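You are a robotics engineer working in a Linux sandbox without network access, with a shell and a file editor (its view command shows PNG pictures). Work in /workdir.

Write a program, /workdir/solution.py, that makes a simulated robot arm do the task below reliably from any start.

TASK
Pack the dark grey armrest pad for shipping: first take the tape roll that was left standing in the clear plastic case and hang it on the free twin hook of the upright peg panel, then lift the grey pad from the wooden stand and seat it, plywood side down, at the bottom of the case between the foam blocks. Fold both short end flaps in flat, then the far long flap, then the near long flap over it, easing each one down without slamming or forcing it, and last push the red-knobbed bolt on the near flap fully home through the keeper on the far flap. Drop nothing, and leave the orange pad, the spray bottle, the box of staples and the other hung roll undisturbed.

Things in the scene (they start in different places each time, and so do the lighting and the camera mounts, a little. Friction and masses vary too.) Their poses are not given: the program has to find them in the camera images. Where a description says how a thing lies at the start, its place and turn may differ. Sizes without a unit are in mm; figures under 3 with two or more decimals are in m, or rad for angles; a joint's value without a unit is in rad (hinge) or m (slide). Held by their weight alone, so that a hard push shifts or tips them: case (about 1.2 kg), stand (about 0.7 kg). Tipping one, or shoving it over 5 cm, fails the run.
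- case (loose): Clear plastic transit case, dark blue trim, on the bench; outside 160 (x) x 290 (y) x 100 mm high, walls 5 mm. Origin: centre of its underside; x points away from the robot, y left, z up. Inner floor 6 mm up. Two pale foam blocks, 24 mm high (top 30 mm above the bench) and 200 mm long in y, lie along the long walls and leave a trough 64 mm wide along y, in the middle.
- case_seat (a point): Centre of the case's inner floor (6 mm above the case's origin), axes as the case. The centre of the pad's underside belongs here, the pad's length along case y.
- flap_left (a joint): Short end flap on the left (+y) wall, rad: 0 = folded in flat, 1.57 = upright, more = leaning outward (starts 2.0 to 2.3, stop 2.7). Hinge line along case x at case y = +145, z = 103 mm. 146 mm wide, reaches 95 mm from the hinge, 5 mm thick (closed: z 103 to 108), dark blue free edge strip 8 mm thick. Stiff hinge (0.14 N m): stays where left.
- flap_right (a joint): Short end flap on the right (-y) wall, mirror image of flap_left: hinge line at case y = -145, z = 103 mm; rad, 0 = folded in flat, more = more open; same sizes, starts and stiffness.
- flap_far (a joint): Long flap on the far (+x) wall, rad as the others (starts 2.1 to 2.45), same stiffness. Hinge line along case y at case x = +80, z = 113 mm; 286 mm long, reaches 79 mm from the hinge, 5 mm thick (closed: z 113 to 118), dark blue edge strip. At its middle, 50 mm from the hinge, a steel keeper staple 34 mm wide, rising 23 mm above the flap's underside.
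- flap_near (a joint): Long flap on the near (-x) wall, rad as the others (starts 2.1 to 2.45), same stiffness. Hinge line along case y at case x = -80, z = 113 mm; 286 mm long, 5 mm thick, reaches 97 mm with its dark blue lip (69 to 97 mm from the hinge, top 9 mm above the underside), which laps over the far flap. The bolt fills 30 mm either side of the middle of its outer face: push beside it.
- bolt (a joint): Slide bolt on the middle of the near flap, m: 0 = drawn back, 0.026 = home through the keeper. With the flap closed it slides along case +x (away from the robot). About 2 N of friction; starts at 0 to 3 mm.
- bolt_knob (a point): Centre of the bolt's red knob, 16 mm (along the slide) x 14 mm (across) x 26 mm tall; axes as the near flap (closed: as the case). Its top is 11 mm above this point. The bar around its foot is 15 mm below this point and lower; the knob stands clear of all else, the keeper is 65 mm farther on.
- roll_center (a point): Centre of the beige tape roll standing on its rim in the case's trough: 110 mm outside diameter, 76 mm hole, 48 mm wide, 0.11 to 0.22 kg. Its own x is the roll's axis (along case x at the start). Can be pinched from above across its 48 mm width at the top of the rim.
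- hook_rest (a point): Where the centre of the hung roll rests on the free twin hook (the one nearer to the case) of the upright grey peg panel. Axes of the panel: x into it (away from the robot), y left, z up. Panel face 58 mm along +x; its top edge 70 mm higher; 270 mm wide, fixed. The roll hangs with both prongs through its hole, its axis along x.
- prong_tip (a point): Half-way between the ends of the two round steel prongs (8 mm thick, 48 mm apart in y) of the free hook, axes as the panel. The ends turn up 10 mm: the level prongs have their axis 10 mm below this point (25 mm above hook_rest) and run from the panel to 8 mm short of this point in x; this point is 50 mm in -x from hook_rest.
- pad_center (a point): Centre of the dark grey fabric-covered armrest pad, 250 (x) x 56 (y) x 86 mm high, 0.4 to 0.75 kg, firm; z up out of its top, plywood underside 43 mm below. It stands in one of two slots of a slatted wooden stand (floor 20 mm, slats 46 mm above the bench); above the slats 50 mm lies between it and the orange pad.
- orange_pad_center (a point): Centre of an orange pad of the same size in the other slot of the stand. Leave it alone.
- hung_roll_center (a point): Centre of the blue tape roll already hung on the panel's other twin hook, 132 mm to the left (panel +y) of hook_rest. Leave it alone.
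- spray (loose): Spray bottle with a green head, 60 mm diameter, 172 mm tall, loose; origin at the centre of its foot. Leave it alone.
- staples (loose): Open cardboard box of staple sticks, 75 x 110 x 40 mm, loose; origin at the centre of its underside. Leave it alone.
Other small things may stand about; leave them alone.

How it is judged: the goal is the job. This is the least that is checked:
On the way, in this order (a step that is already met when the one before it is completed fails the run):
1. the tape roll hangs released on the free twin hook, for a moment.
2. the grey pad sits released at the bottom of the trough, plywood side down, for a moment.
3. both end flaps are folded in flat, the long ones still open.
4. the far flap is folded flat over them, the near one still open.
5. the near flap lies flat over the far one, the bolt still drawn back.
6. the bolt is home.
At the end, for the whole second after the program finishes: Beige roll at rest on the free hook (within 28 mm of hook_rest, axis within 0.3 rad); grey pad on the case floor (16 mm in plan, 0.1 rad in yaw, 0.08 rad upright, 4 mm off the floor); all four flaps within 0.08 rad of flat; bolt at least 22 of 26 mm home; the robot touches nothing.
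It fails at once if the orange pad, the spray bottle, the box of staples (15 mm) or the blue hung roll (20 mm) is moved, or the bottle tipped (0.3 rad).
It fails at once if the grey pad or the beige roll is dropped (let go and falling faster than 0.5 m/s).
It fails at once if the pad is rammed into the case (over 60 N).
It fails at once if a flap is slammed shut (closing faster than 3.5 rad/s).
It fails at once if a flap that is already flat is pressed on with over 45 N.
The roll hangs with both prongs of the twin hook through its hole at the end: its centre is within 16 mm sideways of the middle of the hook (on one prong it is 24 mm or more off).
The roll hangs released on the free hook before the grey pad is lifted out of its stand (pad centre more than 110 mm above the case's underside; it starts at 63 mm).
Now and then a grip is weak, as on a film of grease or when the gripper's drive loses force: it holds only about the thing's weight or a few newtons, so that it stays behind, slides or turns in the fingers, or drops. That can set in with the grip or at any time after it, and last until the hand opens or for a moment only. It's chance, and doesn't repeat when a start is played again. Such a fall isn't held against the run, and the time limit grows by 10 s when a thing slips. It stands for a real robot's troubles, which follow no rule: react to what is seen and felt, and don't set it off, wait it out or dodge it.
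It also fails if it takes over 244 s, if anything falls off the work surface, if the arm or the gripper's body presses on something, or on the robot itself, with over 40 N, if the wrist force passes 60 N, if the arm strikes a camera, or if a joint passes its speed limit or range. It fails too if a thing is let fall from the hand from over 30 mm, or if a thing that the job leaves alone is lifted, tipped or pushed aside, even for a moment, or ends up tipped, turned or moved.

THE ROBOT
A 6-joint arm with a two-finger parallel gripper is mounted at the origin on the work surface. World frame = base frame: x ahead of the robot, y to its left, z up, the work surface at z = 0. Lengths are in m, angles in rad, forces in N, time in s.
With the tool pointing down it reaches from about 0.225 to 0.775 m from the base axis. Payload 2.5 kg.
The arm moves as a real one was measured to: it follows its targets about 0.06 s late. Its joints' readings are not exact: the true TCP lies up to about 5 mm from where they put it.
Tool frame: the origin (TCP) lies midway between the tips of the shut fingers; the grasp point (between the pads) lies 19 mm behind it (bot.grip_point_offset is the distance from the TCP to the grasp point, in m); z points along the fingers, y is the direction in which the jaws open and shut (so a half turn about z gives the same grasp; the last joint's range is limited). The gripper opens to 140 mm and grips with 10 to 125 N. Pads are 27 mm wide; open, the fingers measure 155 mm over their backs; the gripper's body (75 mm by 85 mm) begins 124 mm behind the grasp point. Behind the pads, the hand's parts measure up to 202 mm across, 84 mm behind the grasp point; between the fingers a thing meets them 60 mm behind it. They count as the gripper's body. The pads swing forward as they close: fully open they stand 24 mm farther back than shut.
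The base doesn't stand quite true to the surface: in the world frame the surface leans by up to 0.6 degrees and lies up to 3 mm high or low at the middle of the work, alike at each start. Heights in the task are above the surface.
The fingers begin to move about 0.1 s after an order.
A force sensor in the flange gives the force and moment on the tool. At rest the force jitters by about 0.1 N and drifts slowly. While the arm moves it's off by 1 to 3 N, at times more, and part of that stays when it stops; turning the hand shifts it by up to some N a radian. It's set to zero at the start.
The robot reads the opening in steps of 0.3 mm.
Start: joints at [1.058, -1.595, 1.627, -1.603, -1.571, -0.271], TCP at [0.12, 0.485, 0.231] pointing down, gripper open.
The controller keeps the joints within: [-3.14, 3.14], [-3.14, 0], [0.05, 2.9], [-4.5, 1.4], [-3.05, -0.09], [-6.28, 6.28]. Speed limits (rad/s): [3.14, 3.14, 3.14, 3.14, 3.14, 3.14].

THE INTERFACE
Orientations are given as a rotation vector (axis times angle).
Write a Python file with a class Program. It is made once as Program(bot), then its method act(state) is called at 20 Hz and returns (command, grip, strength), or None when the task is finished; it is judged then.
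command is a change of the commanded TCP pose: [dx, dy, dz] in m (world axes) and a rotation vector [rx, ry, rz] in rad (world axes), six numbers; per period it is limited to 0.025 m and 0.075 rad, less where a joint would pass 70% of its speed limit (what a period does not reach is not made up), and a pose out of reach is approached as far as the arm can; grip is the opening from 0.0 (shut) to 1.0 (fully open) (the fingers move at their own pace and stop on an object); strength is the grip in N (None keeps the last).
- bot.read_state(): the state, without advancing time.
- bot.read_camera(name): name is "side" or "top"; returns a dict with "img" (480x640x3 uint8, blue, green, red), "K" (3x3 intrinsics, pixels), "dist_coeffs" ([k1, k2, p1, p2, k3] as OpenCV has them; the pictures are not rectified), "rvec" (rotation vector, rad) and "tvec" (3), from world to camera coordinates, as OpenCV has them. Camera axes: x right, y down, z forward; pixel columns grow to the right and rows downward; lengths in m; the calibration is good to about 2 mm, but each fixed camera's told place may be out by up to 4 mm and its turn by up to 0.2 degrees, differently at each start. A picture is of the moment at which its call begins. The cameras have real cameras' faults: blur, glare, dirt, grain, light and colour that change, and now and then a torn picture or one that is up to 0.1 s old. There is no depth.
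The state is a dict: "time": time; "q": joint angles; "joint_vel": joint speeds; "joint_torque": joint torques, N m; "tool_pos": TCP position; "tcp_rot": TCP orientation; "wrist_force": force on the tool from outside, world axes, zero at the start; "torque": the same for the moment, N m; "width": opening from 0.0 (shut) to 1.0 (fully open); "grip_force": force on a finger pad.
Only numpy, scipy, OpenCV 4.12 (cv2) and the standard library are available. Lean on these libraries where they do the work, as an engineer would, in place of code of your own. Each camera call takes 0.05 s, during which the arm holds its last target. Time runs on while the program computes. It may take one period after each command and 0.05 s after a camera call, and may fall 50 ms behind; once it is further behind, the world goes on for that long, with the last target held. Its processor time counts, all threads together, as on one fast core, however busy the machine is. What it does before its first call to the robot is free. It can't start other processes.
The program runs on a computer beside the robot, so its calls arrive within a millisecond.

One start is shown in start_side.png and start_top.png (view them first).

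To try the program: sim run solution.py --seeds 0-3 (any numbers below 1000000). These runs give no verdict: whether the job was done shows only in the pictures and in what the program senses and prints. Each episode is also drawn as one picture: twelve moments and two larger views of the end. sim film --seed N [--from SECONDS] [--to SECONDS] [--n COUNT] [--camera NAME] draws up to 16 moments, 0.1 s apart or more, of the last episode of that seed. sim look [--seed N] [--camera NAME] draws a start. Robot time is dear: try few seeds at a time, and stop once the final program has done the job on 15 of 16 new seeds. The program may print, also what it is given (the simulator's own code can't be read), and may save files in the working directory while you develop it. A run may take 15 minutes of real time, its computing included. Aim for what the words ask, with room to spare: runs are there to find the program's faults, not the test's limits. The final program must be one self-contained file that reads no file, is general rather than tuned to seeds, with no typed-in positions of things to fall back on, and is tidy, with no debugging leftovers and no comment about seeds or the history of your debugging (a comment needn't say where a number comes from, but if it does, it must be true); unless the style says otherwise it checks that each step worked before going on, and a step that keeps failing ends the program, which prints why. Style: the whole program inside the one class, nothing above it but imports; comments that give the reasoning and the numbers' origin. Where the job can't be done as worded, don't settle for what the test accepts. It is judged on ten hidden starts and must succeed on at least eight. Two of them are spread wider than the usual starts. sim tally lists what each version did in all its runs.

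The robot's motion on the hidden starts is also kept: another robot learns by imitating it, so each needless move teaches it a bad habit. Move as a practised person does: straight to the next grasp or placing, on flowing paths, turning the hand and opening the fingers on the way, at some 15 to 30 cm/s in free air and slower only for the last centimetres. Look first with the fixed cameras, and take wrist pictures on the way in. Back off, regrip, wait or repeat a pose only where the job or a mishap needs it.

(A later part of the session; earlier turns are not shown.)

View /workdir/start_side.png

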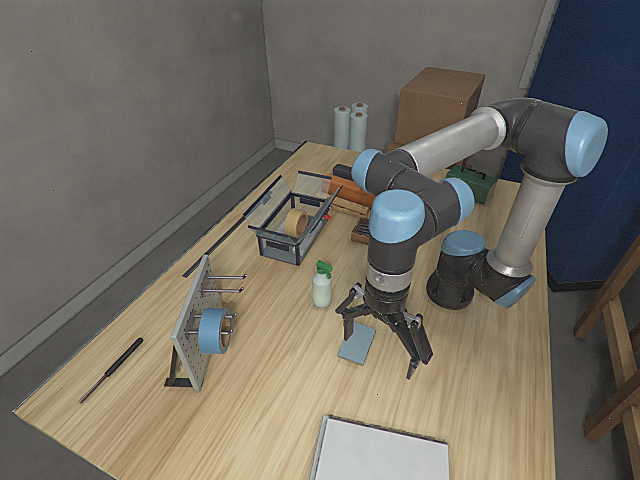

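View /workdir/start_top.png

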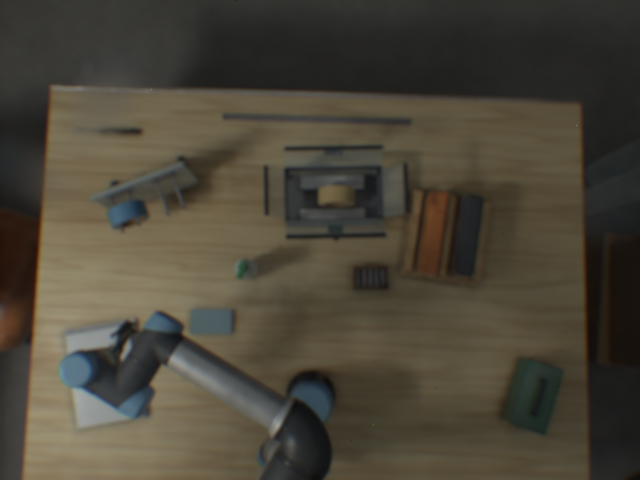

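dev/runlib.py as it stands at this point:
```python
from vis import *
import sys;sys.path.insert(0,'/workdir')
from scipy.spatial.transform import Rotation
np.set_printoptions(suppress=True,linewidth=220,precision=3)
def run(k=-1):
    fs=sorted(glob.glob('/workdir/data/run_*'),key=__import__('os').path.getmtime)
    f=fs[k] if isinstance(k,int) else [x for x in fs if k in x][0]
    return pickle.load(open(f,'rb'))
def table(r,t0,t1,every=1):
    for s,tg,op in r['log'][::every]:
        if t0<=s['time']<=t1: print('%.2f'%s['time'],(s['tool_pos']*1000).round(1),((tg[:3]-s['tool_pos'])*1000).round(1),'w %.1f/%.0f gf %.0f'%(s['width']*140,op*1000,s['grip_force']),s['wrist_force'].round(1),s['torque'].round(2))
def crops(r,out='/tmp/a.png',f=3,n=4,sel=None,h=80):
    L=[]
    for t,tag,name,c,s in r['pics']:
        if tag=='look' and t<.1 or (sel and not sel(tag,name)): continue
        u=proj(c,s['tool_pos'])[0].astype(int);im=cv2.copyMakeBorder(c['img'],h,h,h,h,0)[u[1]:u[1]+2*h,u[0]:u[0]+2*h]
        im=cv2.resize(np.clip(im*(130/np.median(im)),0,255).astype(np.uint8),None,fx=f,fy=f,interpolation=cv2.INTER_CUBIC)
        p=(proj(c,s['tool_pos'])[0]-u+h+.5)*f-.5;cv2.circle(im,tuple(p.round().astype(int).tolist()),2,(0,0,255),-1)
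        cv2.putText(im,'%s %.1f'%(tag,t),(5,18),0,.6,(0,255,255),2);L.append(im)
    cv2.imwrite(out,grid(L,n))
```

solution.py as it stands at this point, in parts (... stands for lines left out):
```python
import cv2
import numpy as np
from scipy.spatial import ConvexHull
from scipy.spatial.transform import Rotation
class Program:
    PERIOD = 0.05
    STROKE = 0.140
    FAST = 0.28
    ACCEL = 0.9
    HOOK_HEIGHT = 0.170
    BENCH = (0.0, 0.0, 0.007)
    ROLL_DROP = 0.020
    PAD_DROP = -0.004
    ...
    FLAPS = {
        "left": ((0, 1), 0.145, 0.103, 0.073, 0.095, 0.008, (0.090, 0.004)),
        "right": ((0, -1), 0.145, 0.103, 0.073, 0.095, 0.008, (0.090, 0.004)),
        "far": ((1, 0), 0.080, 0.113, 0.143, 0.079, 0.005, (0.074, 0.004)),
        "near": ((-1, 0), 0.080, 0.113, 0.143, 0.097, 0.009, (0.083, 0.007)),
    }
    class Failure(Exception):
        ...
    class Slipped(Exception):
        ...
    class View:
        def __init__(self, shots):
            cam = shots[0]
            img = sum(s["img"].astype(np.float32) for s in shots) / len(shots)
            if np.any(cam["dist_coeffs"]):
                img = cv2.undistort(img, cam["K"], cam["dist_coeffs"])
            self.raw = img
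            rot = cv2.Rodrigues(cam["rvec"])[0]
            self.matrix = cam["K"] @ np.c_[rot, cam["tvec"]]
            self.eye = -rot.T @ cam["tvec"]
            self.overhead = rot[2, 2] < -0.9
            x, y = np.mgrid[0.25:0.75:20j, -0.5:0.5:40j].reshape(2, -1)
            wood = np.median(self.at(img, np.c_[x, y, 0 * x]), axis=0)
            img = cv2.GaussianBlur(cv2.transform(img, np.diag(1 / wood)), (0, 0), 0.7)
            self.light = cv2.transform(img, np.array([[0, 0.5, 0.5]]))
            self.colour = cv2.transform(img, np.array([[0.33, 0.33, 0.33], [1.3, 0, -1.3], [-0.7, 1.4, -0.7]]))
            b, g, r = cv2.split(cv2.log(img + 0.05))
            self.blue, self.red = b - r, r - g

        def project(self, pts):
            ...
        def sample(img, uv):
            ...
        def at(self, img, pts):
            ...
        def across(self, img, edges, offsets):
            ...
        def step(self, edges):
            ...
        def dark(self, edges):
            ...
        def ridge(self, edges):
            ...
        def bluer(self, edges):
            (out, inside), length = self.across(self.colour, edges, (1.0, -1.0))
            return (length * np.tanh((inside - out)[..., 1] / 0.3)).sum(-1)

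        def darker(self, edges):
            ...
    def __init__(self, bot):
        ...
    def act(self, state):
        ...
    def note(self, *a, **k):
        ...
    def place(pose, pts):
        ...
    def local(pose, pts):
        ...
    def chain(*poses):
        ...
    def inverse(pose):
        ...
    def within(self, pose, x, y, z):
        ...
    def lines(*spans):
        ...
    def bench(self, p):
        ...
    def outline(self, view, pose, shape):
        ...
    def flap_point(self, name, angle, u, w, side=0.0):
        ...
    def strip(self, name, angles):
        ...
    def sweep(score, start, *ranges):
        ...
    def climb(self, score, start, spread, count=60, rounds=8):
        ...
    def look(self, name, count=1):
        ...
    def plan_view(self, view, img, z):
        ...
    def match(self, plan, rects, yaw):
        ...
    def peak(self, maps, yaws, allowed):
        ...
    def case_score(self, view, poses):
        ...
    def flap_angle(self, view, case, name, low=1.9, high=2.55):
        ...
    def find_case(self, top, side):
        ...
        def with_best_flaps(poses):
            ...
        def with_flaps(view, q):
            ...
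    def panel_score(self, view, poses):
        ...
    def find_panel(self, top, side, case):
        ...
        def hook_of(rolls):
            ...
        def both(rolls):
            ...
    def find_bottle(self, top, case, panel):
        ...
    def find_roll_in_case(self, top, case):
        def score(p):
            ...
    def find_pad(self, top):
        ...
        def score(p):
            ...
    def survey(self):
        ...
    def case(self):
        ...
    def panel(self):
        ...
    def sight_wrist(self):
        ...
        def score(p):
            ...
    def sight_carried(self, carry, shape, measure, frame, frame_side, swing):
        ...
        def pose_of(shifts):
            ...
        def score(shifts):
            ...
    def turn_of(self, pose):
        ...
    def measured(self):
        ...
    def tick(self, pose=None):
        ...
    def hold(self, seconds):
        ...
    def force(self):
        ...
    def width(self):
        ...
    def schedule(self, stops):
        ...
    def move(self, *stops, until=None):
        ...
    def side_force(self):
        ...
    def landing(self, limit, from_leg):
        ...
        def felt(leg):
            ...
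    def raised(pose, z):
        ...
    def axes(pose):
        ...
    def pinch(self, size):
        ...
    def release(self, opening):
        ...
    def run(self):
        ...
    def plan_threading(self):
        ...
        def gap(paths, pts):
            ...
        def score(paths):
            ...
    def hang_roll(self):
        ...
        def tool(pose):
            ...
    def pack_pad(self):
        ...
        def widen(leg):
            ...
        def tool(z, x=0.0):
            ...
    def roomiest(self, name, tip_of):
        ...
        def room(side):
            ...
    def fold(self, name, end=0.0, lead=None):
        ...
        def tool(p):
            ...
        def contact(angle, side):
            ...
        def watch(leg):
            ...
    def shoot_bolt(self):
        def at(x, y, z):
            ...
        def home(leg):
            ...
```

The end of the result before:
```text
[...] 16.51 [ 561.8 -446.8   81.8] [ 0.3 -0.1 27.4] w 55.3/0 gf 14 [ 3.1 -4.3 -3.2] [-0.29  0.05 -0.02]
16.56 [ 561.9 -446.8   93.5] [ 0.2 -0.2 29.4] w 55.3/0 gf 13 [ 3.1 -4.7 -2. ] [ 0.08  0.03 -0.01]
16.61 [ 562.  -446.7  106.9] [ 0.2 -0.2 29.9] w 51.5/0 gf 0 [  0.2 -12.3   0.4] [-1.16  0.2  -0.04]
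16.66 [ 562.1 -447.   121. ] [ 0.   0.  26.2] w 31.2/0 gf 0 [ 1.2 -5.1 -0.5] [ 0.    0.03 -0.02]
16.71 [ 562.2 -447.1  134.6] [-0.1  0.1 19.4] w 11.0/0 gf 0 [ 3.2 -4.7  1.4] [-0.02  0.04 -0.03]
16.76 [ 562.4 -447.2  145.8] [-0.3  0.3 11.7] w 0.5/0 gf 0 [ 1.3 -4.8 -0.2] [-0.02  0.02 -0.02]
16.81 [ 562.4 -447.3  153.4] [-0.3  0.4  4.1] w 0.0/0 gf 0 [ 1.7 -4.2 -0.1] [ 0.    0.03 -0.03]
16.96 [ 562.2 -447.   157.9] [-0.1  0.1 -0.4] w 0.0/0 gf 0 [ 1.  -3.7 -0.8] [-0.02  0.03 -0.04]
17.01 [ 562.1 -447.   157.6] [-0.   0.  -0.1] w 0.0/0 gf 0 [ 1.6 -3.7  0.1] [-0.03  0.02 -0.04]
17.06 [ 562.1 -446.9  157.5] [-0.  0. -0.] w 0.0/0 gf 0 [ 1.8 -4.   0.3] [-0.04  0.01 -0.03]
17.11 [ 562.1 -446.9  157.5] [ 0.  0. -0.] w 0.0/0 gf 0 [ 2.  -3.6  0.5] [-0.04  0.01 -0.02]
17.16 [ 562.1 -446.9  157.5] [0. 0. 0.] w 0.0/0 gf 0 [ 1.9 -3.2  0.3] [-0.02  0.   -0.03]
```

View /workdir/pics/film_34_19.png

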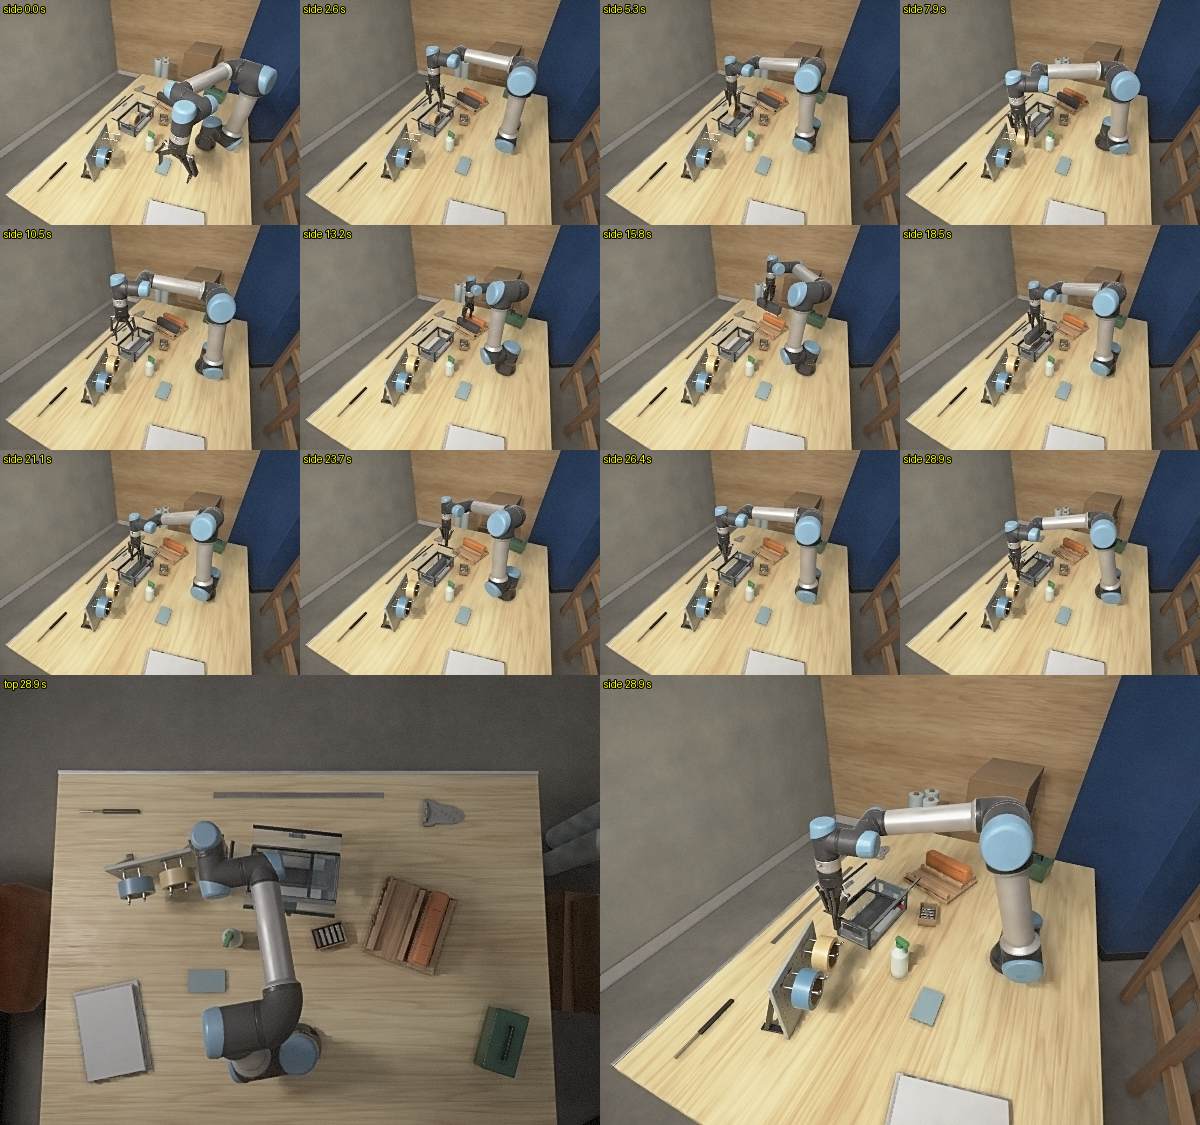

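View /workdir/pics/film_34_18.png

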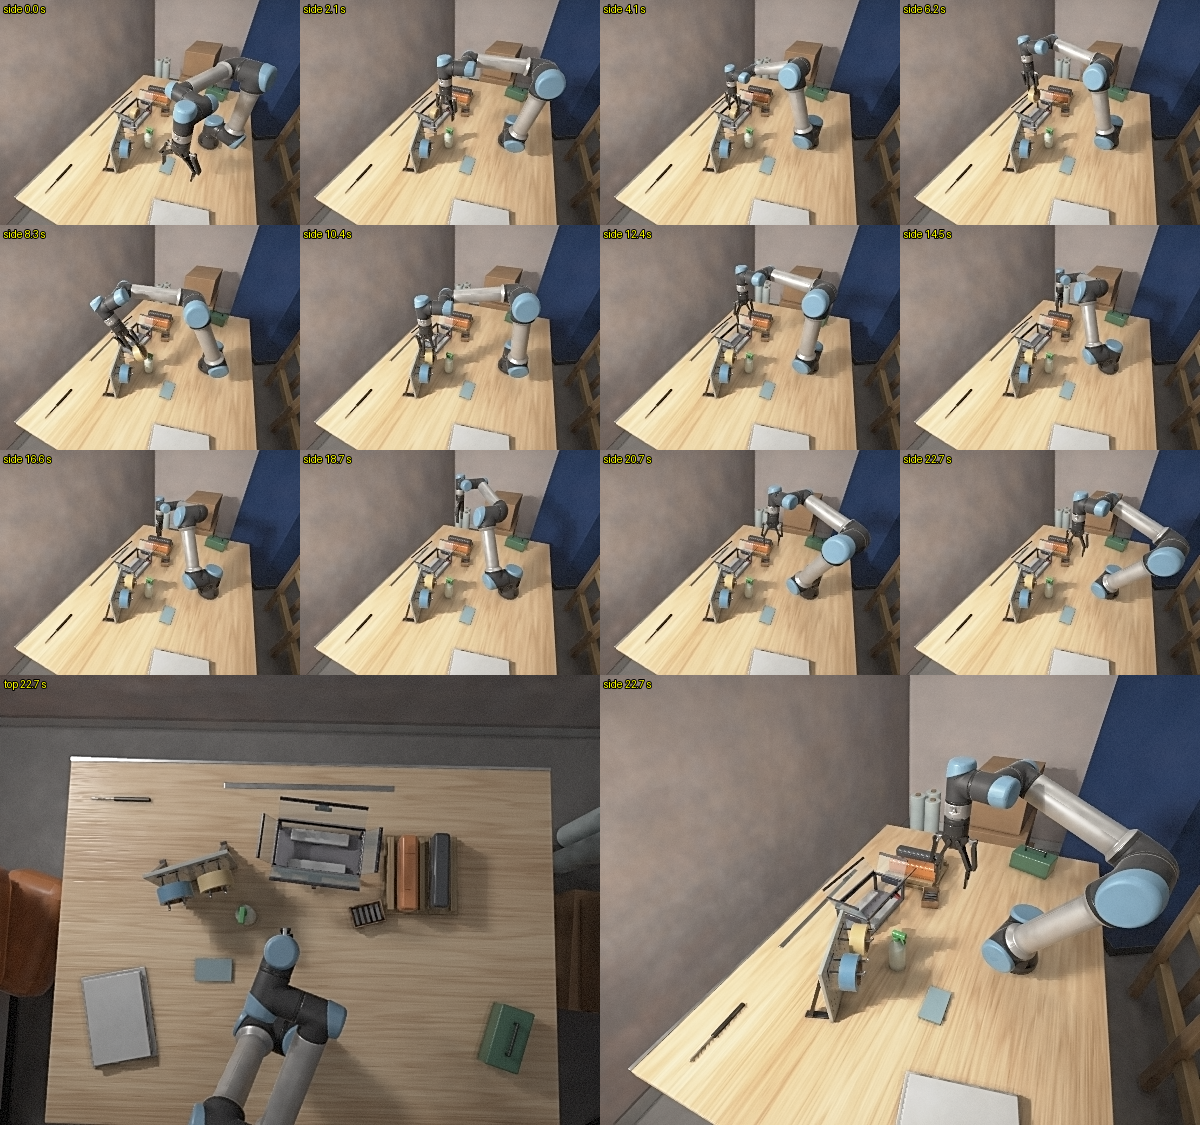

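```bash
cd /workdir/dev; cat > t11.py <<'E'
from runlib import *
from solution import Program
A=[]
for k in('083324_424','083323_927','083323_840','083323_800','083524_985','083533_575','082625'):
    r=run(k);p=Program(None);top=Program.View([c for t,tag,n,c,s in r['pics'] if n=='top' and t<.1]);pad=p.find_pad(top)
    t,tag,n,c,s=[x for x in r['pics'] if x[2]=='top' and x[1].startswith('pinched')][1]
    p.state=s;m=p.measured();p.error=np.zeros(6);p.error[1]=.005;p.note=lambda *a:setattr(p,'cap',a[1]);p.look=lambda n:Program.View([c]);p.sight_wrist()
    true=m+np.r_[p.cap/1000,.004,0,0,0]
    print(k,p.local(true,pad[:3])*1000,pad[3])
    sh=np.maximum(p.pad_shape,(-1,-1,-.017))
    A.append(draw(top,[(p.place(pad,p.outline(top,pad,sh)),(0,255,0)),(p.place(true,p.outline(top,true,sh)),(0,0,255))],(*(top.project(pad[:3])-[45,55]).astype(int),90,110),5))
cv2.imwrite('/tmp/a.png',grid(A,4))
r=run('083323_800');table(r,15.9,16.8)
r=run('083533_575');table(r,15.3,16.4)
E
python3 t11.py
```

View /tmp/a.png

```text
083324_424 [-5.319  2.64  -0.271] 1.5546082550496039
083323_927 [-4.215 -0.652 -0.243] 1.5445382611235714
083323_840 [ 7.194  2.251 -0.168] 1.2294507674450663
083323_800 [ 4.154  1.149 -0.293] 1.346867942624099
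083524_985 [ 6.692  0.023 -0.184] 1.1607280716644022
083533_575 [ 7.887 -0.23  -0.749] 1.3859045422382206
082625 [-4.459  0.197 -3.694] 1.2264459130267378
15.93 [ 483.6 -450.8   55.9] [ 0.1 -0.2 -0.1] w 89.9/77 gf 0 [-3.7 -5.5  0.4] [-0.05  0.05 -0.  ]
15.98 [ 483.6 -450.8   55.6] [ 0.1 -0.1  0.2] w 89.9/77 gf 0 [-3.3 -6.6  1.2] [-0.06  0.06 -0.01]
16.03 [ 483.6 -450.9   55.7] [ 0.  -0.1  0.1] w 80.0/74 gf 0 [-3.2 -6.1  1.1] [-0.06  0.05 -0.01]
16.08 [ 483.7 -451.    55.7] [ 0.  -0.   0.1] w 77.0/71 gf 0 [-3.4 -5.5  1.1] [-0.07  0.04 -0.01]
16.13 [ 483.7 -451.    55.8] [ 0. -0.  0.] w 77.0/68 gf 0 [-3.1 -6.   1.4] [-0.05  0.05 -0.  ]
16.18 [ 483.7 -451.    55.8] [ 0. -0.  0.] w 74.0/65 gf 0 [-3.  -5.8  1.1] [-0.05  0.05 -0.02]
16.23 [ 483.7 -451.    55.8] [-0. -0.  0.] w 71.2/62 gf 0 [-3.2 -5.8  0.6] [-0.06  0.04  0.  ]
16.28 [ 483.7 -451.    55.8] [-0.  0.  0.] w 68.2/59 gf 0 [-2.9 -6.1  1.1] [-0.06  0.05 -0.01]
16.33 [ 483.7 -451.    55.8] [-0.4 -1.9  0. ] w 65.2/56 gf 0 [-3.6 -6.8  1.7] [-0.33  0.12 -0.  ]
16.38 [ 483.6 -451.5   56. ] [-0.8 -3.3 -0.2] w 62.2/53 gf 0 [-3.6 -6.   1.2] [-0.1   0.08 -0.  ]
16.43 [ 483.3 -452.9   56.1] [-0.9 -3.5 -0.3] w 59.2/50 gf 0 [-3.6 -5.6  1.4] [0.03 0.05 0.01]
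16.48 [ 483.  -454.4   55.9] [-0.5 -2.  -0.1] w 56.2/0 gf 3 [-4.  -3.5  4.7] [ 0.72  0.11 -0.01]
16.53 [ 482.8 -455.9   56.1] [-0.4 -0.6 -0.3] w 55.3/0 gf 32 [-4.6 -8.7 -1. ] [-0.64  0.3  -0.03]
16.58 [ 482.6 -456.4   56.1] [-0.2 -0.1  0.8] w 55.3/0 gf 33 [-3.9 -3.9  6.7] [ 0.75  0.18 -0.01]
16.78 [ 482.6 -456.3   56.2] [-0.2 -0.2  4.1] w 55.3/0 gf 32 [-2.2 -6.2 -2.4] [-0.15 -0.38 -0.02]
15.31 [ 493.7 -495.4   57.4] [ 0.1 -0.1 -1.7] w 89.9/77 gf 0 [ 2.4  0.  -1.1] [-0.03 -0.01  0.06]
15.36 [ 493.6 -495.4   55.7] [ 0.1 -0.2 -0.1] w 89.9/77 gf 0 [ 2.3  0.1 -0.1] [-0.03  0.    0.06]
15.41 [ 493.6 -495.4   55.4] [ 0.1 -0.1  0.3] w 89.9/77 gf 0 [ 1.6 -0.7  0.7] [-0.04  0.01  0.05]
15.46 [ 493.7 -495.4   55.5] [ 0.  -0.1  0.1] w 80.3/74 gf 6 [ 4.6 16.1 11. ] [ 5.08 -0.8   0.04]
15.51 [ 493.9 -495.4   55.7] [-0.5 -2.1 -0. ] w 77.0/71 gf 0 [ 1.3  0.2 -0.2] [-0.01  0.03  0.05]
15.56 [ 493.7 -495.7   55.6] [-0.7 -3.8 -0. ] w 77.0/68 gf 1 [1.6 2.8 0.9] [ 0.82 -0.03  0.03]
15.61 [ 493.7 -496.9   55.8] [-1.1 -4.6 -0.1] w 74.3/65 gf 2 [1.6 4.1 4.6] [ 1.42 -0.11  0.02]
15.66 [ 493.4 -498.8   55.9] [-1.1 -4.5 -0.3] w 71.2/62 gf 2 [1.9 3.6 3.9] [ 1.34 -0.18 -0.01]
15.71 [ 493.  -500.9   55.9] [-1.1 -4.5 -0.3] w 68.2/59 gf 2 [2.5 2.8 3.6] [ 1.37 -0.22  0.01]
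15.76 [ 492.8 -502.3   55.9] [-1.2 -4.5 -0.3] w 65.2/56 gf 4 [3.6 8.8 7.3] [ 2.9  -0.26  0.08]
15.81 [ 492.8 -504.1   56.3] [-1.2 -2.7 -0.6] w 62.2/53 gf 3 [4.4 5.4 6.9] [ 2.12 -0.5   0.01]
15.86 [ 492.5 -505.7   56.3] [-0.9 -1.1 -0.7] w 59.2/50 gf 3 [3.1 3.9 5.7] [ 1.4  -0.44 -0.01]
15.91 [ 492.4 -506.2   56.2] [-0.7 -0.7 -0.6] w 56.2/0 gf 5 [3.9 5.2 8.6] [ 1.96 -0.53 -0.03]
15.96 [ 492.4 -506.3   56.4] [-0.7 -0.6 -0.8] w 55.3/0 gf 32 [ 3.1  7.2 10.5] [ 2.44 -0.35 -0.19]
16.01 [ 492.4 -506.3   56.4] [-0.7 -0.6  0.4] w 55.3/0 gf 32 [3.  6.8 9.5] [ 2.32 -0.4  -0.2 ]
16.21 [ 492.3 -506.2   56.5] [-0.7 -0.6  3.6] w 55.3/0 gf 32 [5.  4.3 2.6] [ 1.54 -0.96 -0.2 ]
16.26 [ 492.  -506.1   56.9] [-0.4 -0.7  8.7] w 55.3/0 gf 31 [ 2.7 -0.4 -8.9] [ 0.22 -0.36 -0.04]
16.31 [ 491.3 -505.9   59. ] [ 0.3 -0.9 14.3] w 55.3/0 gf 31 [ 2.3 -1.1 -9.7] [ 0.06 -0.05  0.03]
16.36 [ 491.2 -505.9   63.8] [ 0.5 -0.9 19.4] w 55.3/0 gf 31 [ 2.4 -1.4 -9.7] [ 0.08 -0.1   0.02]
```

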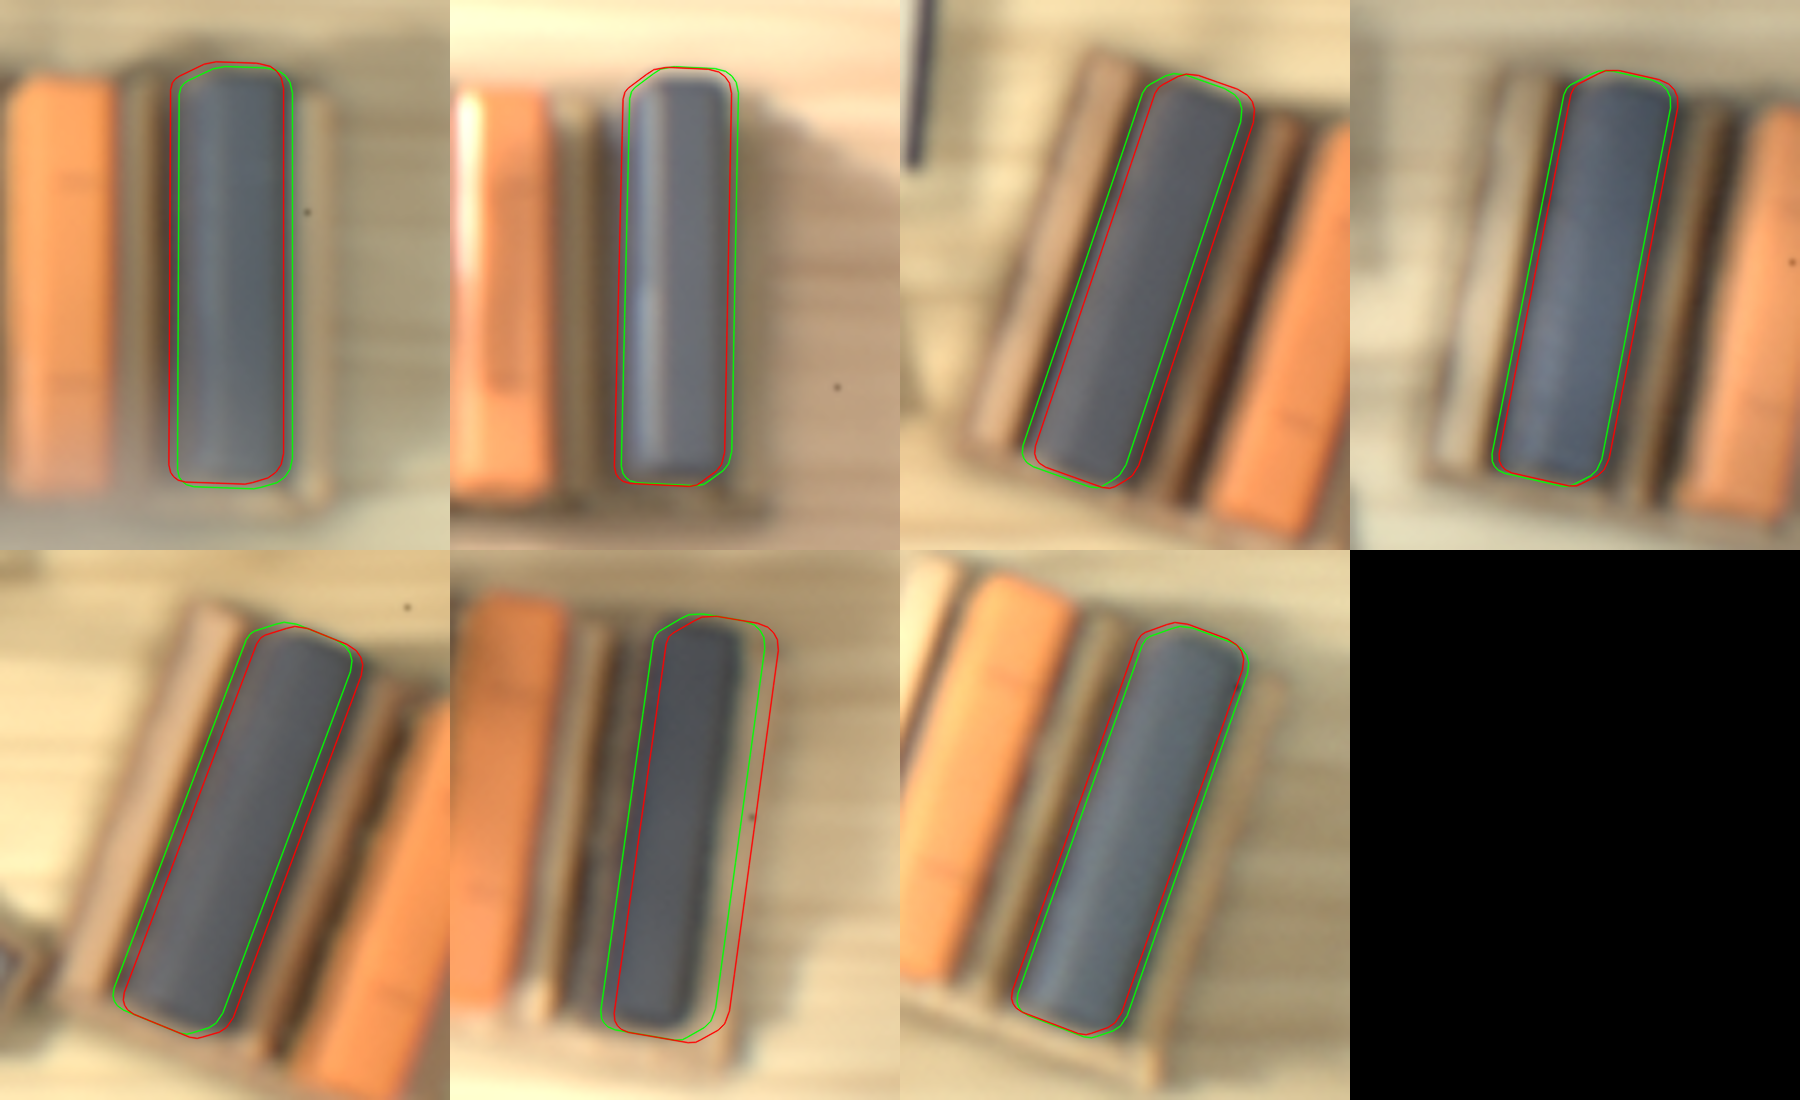

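```bash
cd /workdir/dev; cat > t12.py <<'E'
from runlib import *
from solution import Program
# lateral colour scale
def scale(img,K):
    g=cv2.GaussianBlur(np.log(img+10),(0,0),1.0);H,W=g.shape[:2];yy,xx=np.mgrid[:H,:W].astype(np.float32);out=[]
    hp=g-cv2.GaussianBlur(g,(0,0),3)
    gx=cv2.Sobel(hp[...,1],-1,1,0)/8;gy=cv2.Sobel(hp[...,1],-1,0,1)/8
    rad=gx*(xx-320)+gy*(yy-240)
    for ch in(0,2):
        A=np.c_[rad.ravel(),hp[...,1].ravel(),gx.ravel(),gy.ravel()];x=np.linalg.lstsq(A,hp[...,ch].ravel(),rcond=None)[0];out+=[x[0]*1000,x[2],x[3]]
    return np.array(out)
for i in range(0,24,3):
    d=load(i);print(i,[scale(np.mean([c['img'] for c in d[n]],0,dtype=np.float32),0).round(2) for n in('top','side')])
A=[]
for k,tr in zip(('083324_424','083323_927','083323_840','083323_800','083524_985','083533_575','082625'),(5.3,4.2,-6.5,-2.5,-6.7,13,4.5)):
    r=run(k);p=Program(None);top=Program.View([c for t,tag,n,c,s in r['pics'] if n=='top' and t<.1]);pad=p.within(p.find_pad(top),tr/1000,0,0)
    x,y=np.mgrid[-.07:.0701:.001,-.1:.1:.005];pts=p.place(pad,np.c_[x.ravel(),y.ravel(),0*x.ravel()+.03])
    im=np.full((400,564,3),255,np.uint8)
    for m,col,k0 in((top.blue,(255,0,0),250),(top.light,(0,0,0),250),(top.red,(0,0,255),250)):
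        pr=top.at(m,pts).reshape(x.shape).mean(1);cv2.polylines(im,[np.c_[np.arange(141)*4,330-pr*k0].astype(np.int32)],False,col)
    for u in(-28,0,28): cv2.line(im,((70+u)*4,0),((70+u)*4,400),(0,200,0))
    A.append(im)
cv2.imwrite('/tmp/a.png',grid(A,3))
E
python3 t12.py
```

View /tmp/a.png

```text
0 [array([ 4.18, -0.06,  0.04, -3.91,  0.03, -0.03], dtype=float32), array([ 0.98, -0.03,  0.02,  1.05, -0.01,  0.02], dtype=float32)]
3 [array([ 3.79, -0.08,  0.01, -3.6 ,  0.05,  0.02], dtype=float32), array([ 1.06, -0.06,  0.03,  0.93,  0.01,  0.02], dtype=float32)]
6 [array([ 3.61, -0.08,  0.04, -3.35,  0.1 , -0.06], dtype=float32), array([ 0.98, -0.02,  0.02,  0.84, -0.03,  0.  ], dtype=float32)]
9 [array([ 3.58, -0.04, -0.01, -3.73,  0.02,  0.06], dtype=float32), array([ 0.93, -0.03, -0.01,  0.95,  0.01,  0.01], dtype=float32)]
12 [array([ 4.31, -0.03, -0.1 , -3.92,  0.01,  0.07], dtype=float32), array([ 1.47, -0.06, -0.07,  1.6 , -0.01,  0.  ], dtype=float32)]
15 [array([ 4.3 , -0.03, -0.06, -4.02,  0.01,  0.07], dtype=float32), array([ 1.54, -0.  , -0.07,  1.2 ,  0.02,  0.02], dtype=float32)]
18 [array([ 4.06, -0.04, -0.02, -4.13,  0.04,  0.06], dtype=float32), array([ 0.9 , -0.02, -0.01,  1.06,  0.05,  0.  ], dtype=float32)]
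21 [array([ 4.02, -0.09,  0.05, -3.81,  0.  ,  0.02], dtype=float32), array([ 1.11, -0.07, -0.04,  1.06, -0.04, -0.01], dtype=float32)]
```

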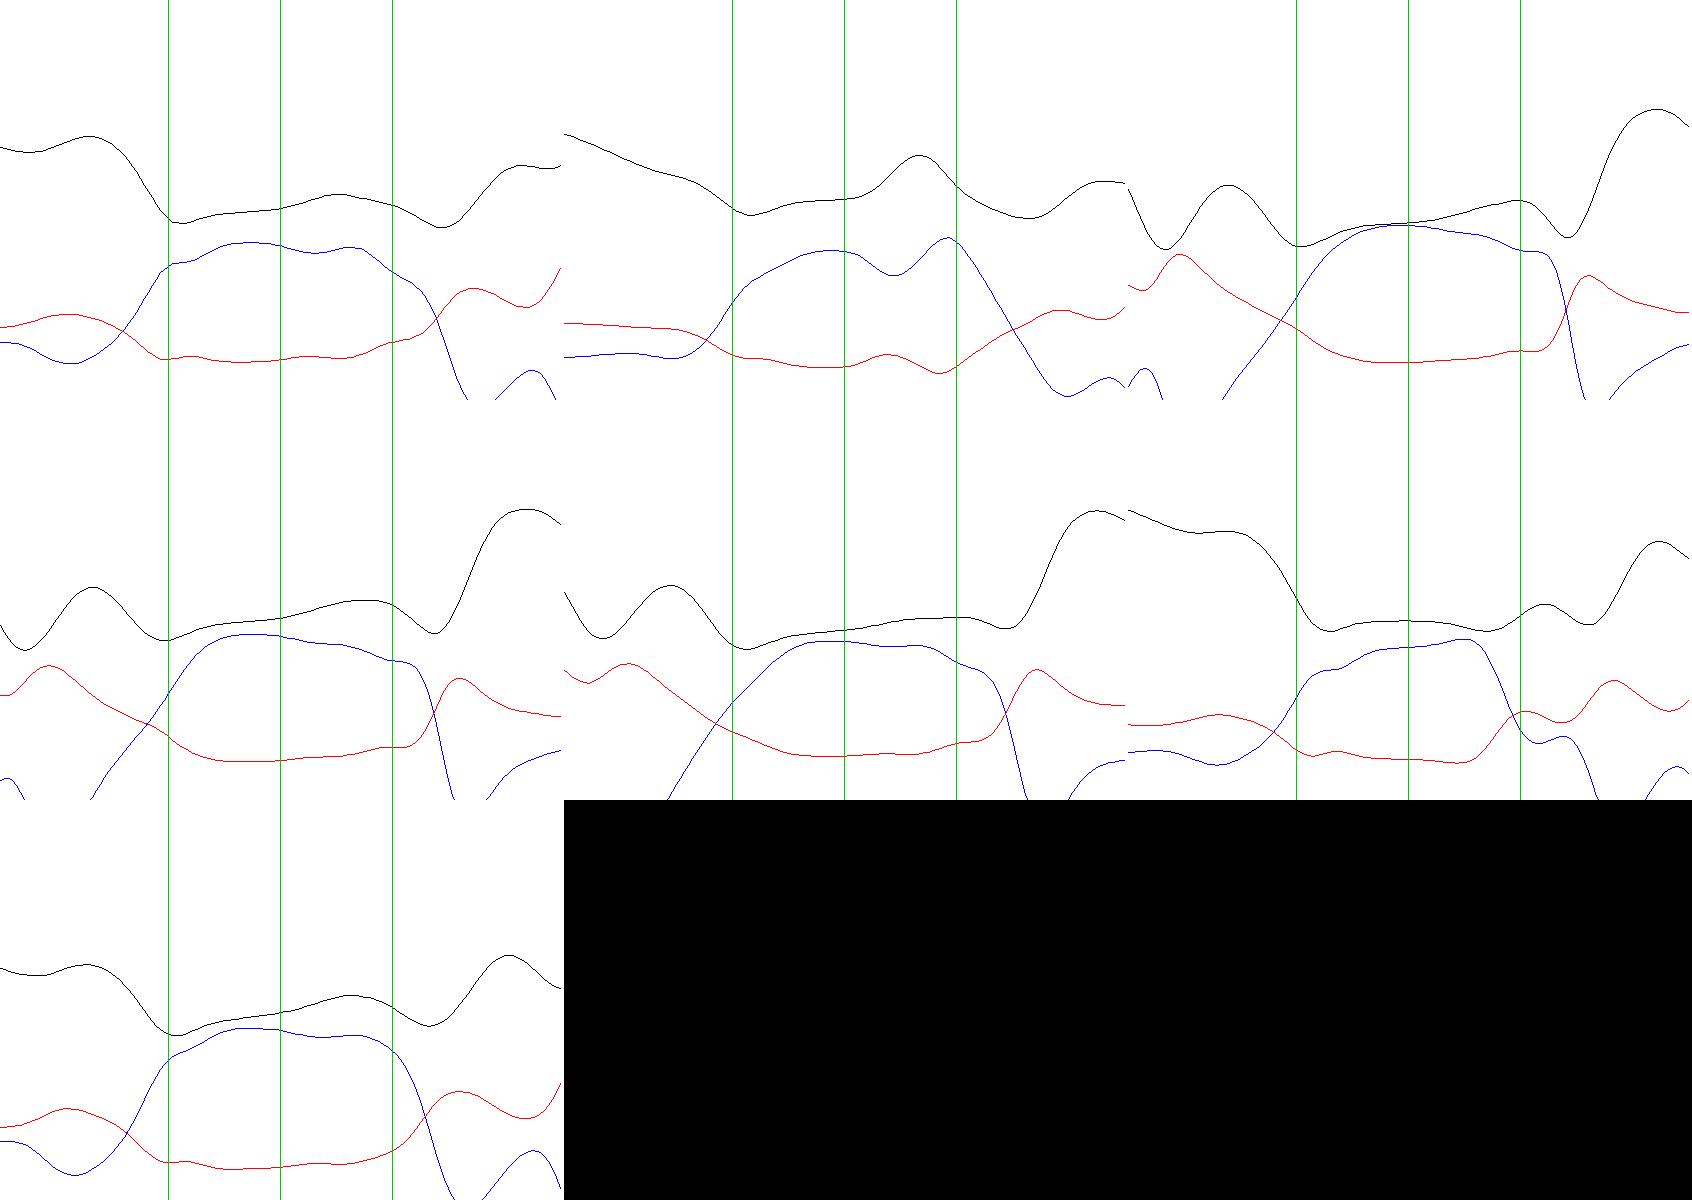

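```bash
cd /workdir; python3 - <<'E'
s=open('solution.py').read()
s=s.replace('''            self.raw = img
            rot = cv2.Rodrigues(cam["rvec"])[0]
''','''            rot = cv2.Rodrigues(cam["rvec"])[0]
''')
s=s.replace('''            x, y = np.mgrid[0.25:0.75:20j''','''            if self.overhead:
                zooms = [cv2.getRotationMatrix2D((319.5, 239.5), 0, k) for k in (1.004, 1.0, 0.996)]
                img = cv2.merge([cv2.warpAffine(c, m, (640, 480), borderMode=cv2.BORDER_REPLICATE) for c, m in zip(cv2.split(img), zooms)])
            self.raw = img
            x, y = np.mgrid[0.25:0.75:20j''')
s=s.replace('''            (out, inside), length = self.across(self.colour, edges, (1.0, -1.0))
            return (length * np.tanh((inside - out)[..., 1] / 0.3)).sum(-1)''','''            (out, inside), length = self.across(self.blue, edges, (1.5, -1.5))
            return (length * np.tanh((inside - out) / 0.4)).sum(-1)''')
open('solution.py','w').write(s)
E
cd dev; cat > t11.py <<'E'
from runlib import *
from solution import Program
A=[]
for k in('083324_424','083323_927','083323_840','083323_800','083524_985','083533_575','082625'):
    r=run(k);p=Program(None);top=Program.View([c for t,tag,n,c,s in r['pics'] if n=='top' and t<.1]);pad=p.find_pad(top)
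    side=Program.View([c for t,tag,n,c,s in r['pics'] if n=='side' and t<.1]);case,cs,_=p.find_case(top,side);roll=p.within(case,*p.find_roll_in_case(top,case))
    out=[];caps=[]
    for j,obj in((0,roll),(1,pad)):
        t,tag,n,c,s=[x for x in r['pics'] if x[2]=='top' and x[1].startswith('pinched')][j]
        p.state=s;m=p.measured();p.error=np.zeros(6);p.error[1]=.005;p.note=lambda *a:setattr(p,'cap',a[1:]);p.look=lambda n:Program.View([c]);p.sight_wrist()
        true=m+np.r_[p.cap[0]/1000,.004,0,0,0];out.append(p.local(true,obj[:3])[:2]*1000);caps.append(np.r_[p.cap[0],p.cap[3]])
    sh=np.maximum(p.pad_shape,(-1,-1,-.017));e=p.place(pad,p.outline(top,pad,sh))
    print(k,out,caps,pad[3].round(3),p.local(case,roll[:3])[0].round(4),top.bluer(e).round())
    A.append(draw(top,[(e,(0,255,0)),(p.place(true,p.outline(top,true,sh)),(0,0,255))],(*(top.project(pad[:3])-[45,55]).astype(int),90,110),4))
cv2.imwrite('/tmp/a.png',grid(A,4))
E
python3 t11.py
```

View /tmp/a.png

```text
083324_424 [array([ 3.262, -5.05 ]), array([0.222, 3.249])] [array([-9.959,  7.921, 51.368]), array([-5.408, 11.758, 66.723])] 1.555 0.0006 101.0
083323_927 [array([ 0.726, -6.545]), array([-0.81 ,  2.989])] [array([-0.115,  4.528, 56.712]), array([-1.301,  8.959, 68.026])] 1.577 0.0048 100.0
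083323_840 [array([ 4.179, -7.379]), array([3.168, 2.129])] [array([-1.72 ,  7.809, 62.778]), array([ 2.153, 10.538, 69.524])] 1.226 0.0017 118.0
083323_800 [array([ 5.612, -0.754]), array([1.14 , 2.423])] [array([-4.088, -0.369, 55.664]), array([-0.541,  0.664, 64.322])] 1.345 0.0027 119.0
083524_985 [array([ 2.234, -8.381]), array([2.988, 1.065])] [array([ 1.557,  8.143, 59.873]), array([ 4.05 , 10.549, 69.277])] 1.158 0.002 121.0
083533_575 [array([ 5.359, -1.412]), array([25.789,  4.424])] [array([-5.677,  1.431, 57.313]), array([-2.653,  3.63 , 67.728])] 1.373 0.0017 92.0
082625 [array([5.056, 0.104]), array([-1.005,  1.299])] [array([-3.251,  0.082, 56.384]), array([ 0.816,  2.09 , 65.07 ])] 1.234 0.003 125.0
```

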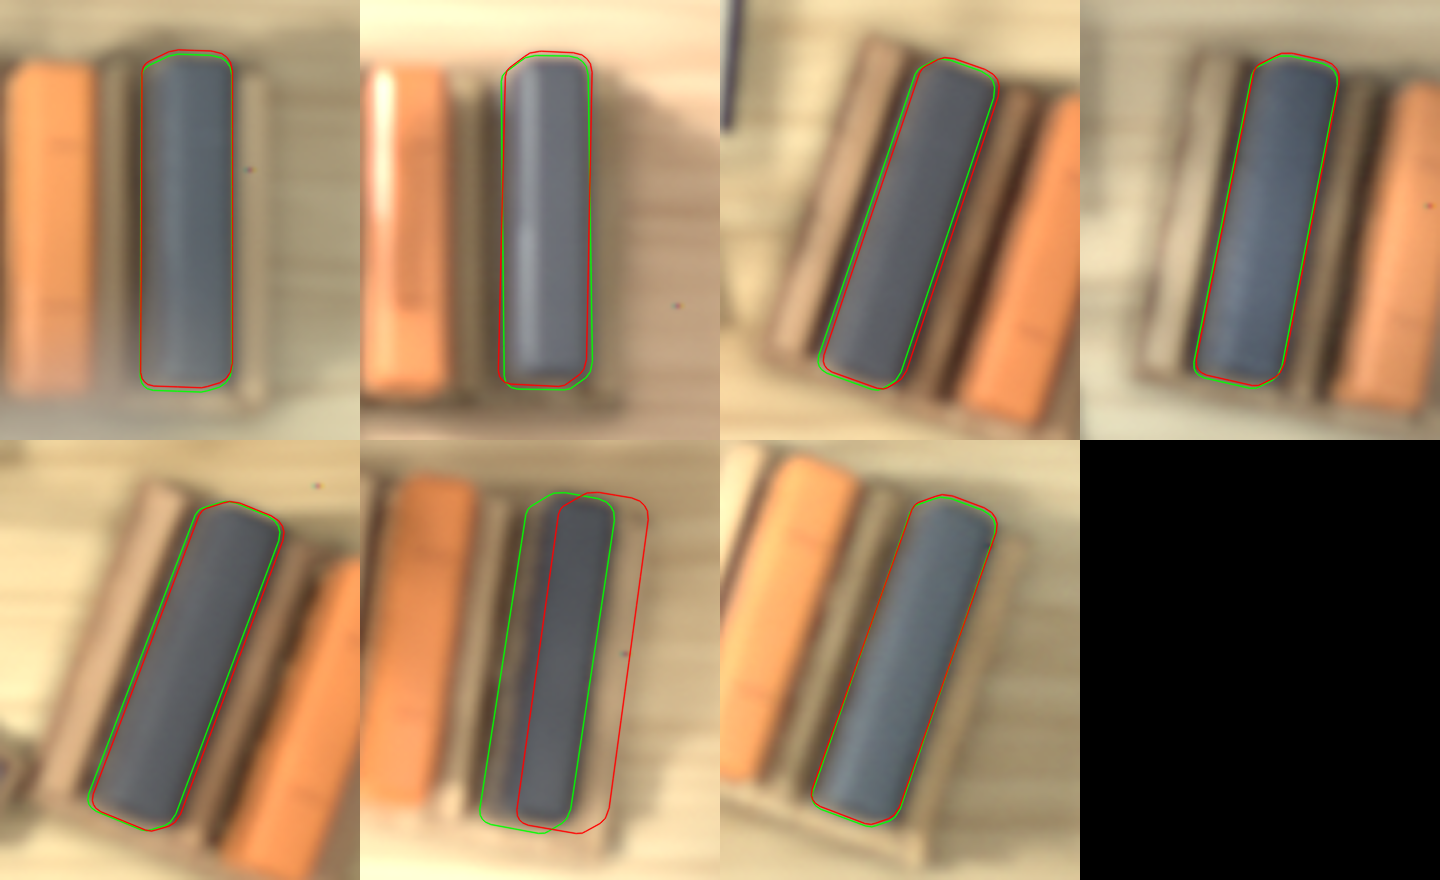

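```bash
cd /workdir/dev; cat > t13.py <<'E'
from runlib import *
from solution import Program
O=[]
for k in('082439_360','083324_424','083323_927','083323_840','083323_800','083524_985','083533_575','082625'):
    r=run(k);p=Program(None);top=Program.View([c for t,tag,n,c,s in r['pics'] if n=='top' and t<.1])
    side=Program.View([c for t,tag,n,c,s in r['pics'] if n=='side' and t<.1]);case,cs,_=p.find_case(top,side);ro=p.find_roll_in_case(top,case)
    sc=lambda q:top.step(p.place(case,p.outline(top,p.within(case,*q.mean(0)),p.roll_shape)+q[:,None]));ro2=p.climb(sc,ro,[.002,.002,0])
    t,tag,n,c,s=[x for x in r['pics'] if x[2]=='top' and x[1].startswith('pinched')][0]
    p.state=s;m=p.measured();v=Program.View([c]);cap=p.within(m,0,0,.383);turn=p.lines((2*np.pi,0,16));rim=.038*np.c_[np.cos(turn),np.sin(turn),0*turn]
    def lin(q):
        (o,i),L=v.across(v.colour,p.place(q,rim),(1.,-1.));return (L*np.tanh((i-o)[...,1]/.3)).sum(-1)
    row=[ro[0],ro2[0],ro2[1]-ro[1]]
    for f in(lin,lambda q:v.bluer(p.place(q,rim))):
        q=p.climb(f,p.sweep(f,cap,(0,.015,.003),(1,.015,.003)),[.002,.002,0,0,0,0]);row+=[p.local(case,m[:3]+(q-cap)[:3])[0],(q-cap)[0],(q-cap)[1]]
    row+=list((case-cs)[:2]);row=np.array(row)*1000;O.append(row)
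    # hung check
    c=[x for x in r['pics'] if x[2]=='side' and x[1]=='released'][0][3];out=[]
    for vv in(Program.View([c]),side):
        g=p.within(r['fits']['panel'][1],-.003,0,.17);f=lambda q:vv.step(p.place(q,p.outline(vv,g,p.roll_shape)));q=p.sweep(f,g,(0,.009,.0015),(1,.012,.002));out.append(np.r_[f(q[None]),p.local(g,q[:3])[:2]*1000].round())
    print(k,row.round(1),out)
print(np.mean(O,0),np.std(O,0))
for k in('083324_424','083323_800','083524_985','083533_575'):
    r=run(k);N=[(t,a[1]) for t,a in r['notes'] if a[0]=='flap']
    for t,n in N:
        F=np.array([np.r_[np.hypot(*s['torque'][:2])/.24,s['wrist_force'][2]] for s,_,_ in r['log'] if t-2.4<s['time']<t-.1]);print(k,n,F[::4,0].round(1))
E
python3 t13.py
```

```text
082439_360 [ 2.9  0.3 -1.  -0.   5.3  4.4 -3.   2.3  4.  -1.3 -8.7] [array([76.,  0.,  2.]), array([41., -4., 13.])]
083324_424 [  0.3  -0.7  -0.2  -0.4  -7.5   8.9  -2.9 -10.    7.9  -9.7   5.7] [array([61.,  3., -1.]), array([38.,  9.,  4.])]
083323_927 [ 4.6  2.2 -1.8  5.2  1.3  5.8  3.9 -0.1  4.6  0.7 -6.6] [array([59., -1.,  0.]), array([ 49.,   2., -13.])]
083323_840 [ 1.7 -0.1 -4.  -0.6  0.4  8.8 -2.7 -1.9  7.8 -5.8  2.9] [array([77.,  1., -0.]), array([42., -4., 13.])]
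083323_800 [ 2.4  0.2  0.3 -0.7 -1.5  0.2 -3.2 -4.1 -0.4 -6.8 -4.6] [array([79., -0., -2.]), array([41., -4., 13.])]
083524_985 [ 2.  -0.  -0.6  1.9  3.9  9.1 -0.3  1.5  7.9 11.  -1.4] [array([ 68.,   6., -12.]), array([ 49.,   6., -10.])]
083533_575 [ 1.6 -0.3 -0.5 -2.2 -4.1  2.  -3.8 -5.7  1.5  0.8 -1.2] [array([67., -2., -2.]), array([40.,  9., -3.])]
082625 [ 2.9  0.5 -1.8  1.  -0.1  1.8 -2.1 -3.2  0.1 -1.1 -3.9] [array([75.,  2., -5.]), array([46., -3., -3.])]
[ 2.302  0.249 -1.197  0.542 -0.296  5.112 -1.772 -2.648  4.185 -1.544 -2.24 ] [1.178 0.807 1.269 2.098 3.868 3.343 2.346 3.8   3.277 5.92  4.484]
083324_424 right [0.1 0.7 3.  2.5 2.8 3.7 2.7 1.4 0.6 1.7 3.1 2.2]
083324_424 left [0.2 0.4 0.4 2.2 2.5 3.6 2.5 1.  0.4 2.  3.4 2.5]
083324_424 far [1.  0.3 0.2 0.1 2.9 3.1 3.4 5.  3.1 0.9 2.2 4.2]
083324_424 near [0.2 2.5 2.5 2.5 2.5 3.7 2.4 1.3 0.3 1.2 2.2 1.1]
083323_800 right [0.2 0.4 2.5 2.6 2.6 3.3 2.9 1.5 0.3 2.1 3.7 2.7]
083323_800 left [0.  0.4 0.2 2.4 2.6 3.5 3.2 1.3 0.9 2.3 3.4 2.5]
083323_800 far [0.6 0.5 0.1 0.5 5.1 3.  3.4 5.3 1.9 0.4 3.5 3.8]
083323_800 near [0.1 2.6 2.7 2.7 4.  2.8 1.4 0.4 1.1 2.2 0.6 0.8]
083524_985 right [0.2 0.6 0.1 2.4 2.6 3.1 3.3 1.8 0.2 1.6 3.  3.1]
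083524_985 left [0.5 0.1 0.3 2.3 2.3 2.7 3.2 1.8 0.2 1.8 3.1 3.3]
083524_985 far [0.5 0.3 0.7 0.7 0.3 2.7 3.1 5.1 3.2 0.6 3.  5.5]
083524_985 near [0.1 0.6 6.4 2.6 2.7 3.8 2.6 1.2 0.4 1.1 2.  1.6]
083533_575 right [0.3 0.4 0.1 2.6 2.6 3.7 3.  1.1 0.6 2.  3.4 2.6]
083533_575 left [0.4 0.1 0.2 2.2 2.4 3.6 2.7 0.8 0.9 2.4 3.9 3.1]
083533_575 far [0.7 0.1 0.1 0.2 2.8 2.8 3.1 5.1 2.5 0.5 3.4 4.9]
083533_575 near [0.5 3.1 2.6 2.6 2.7 3.9 2.7 1.3 0.4 1.2 2.2 1.3]
```

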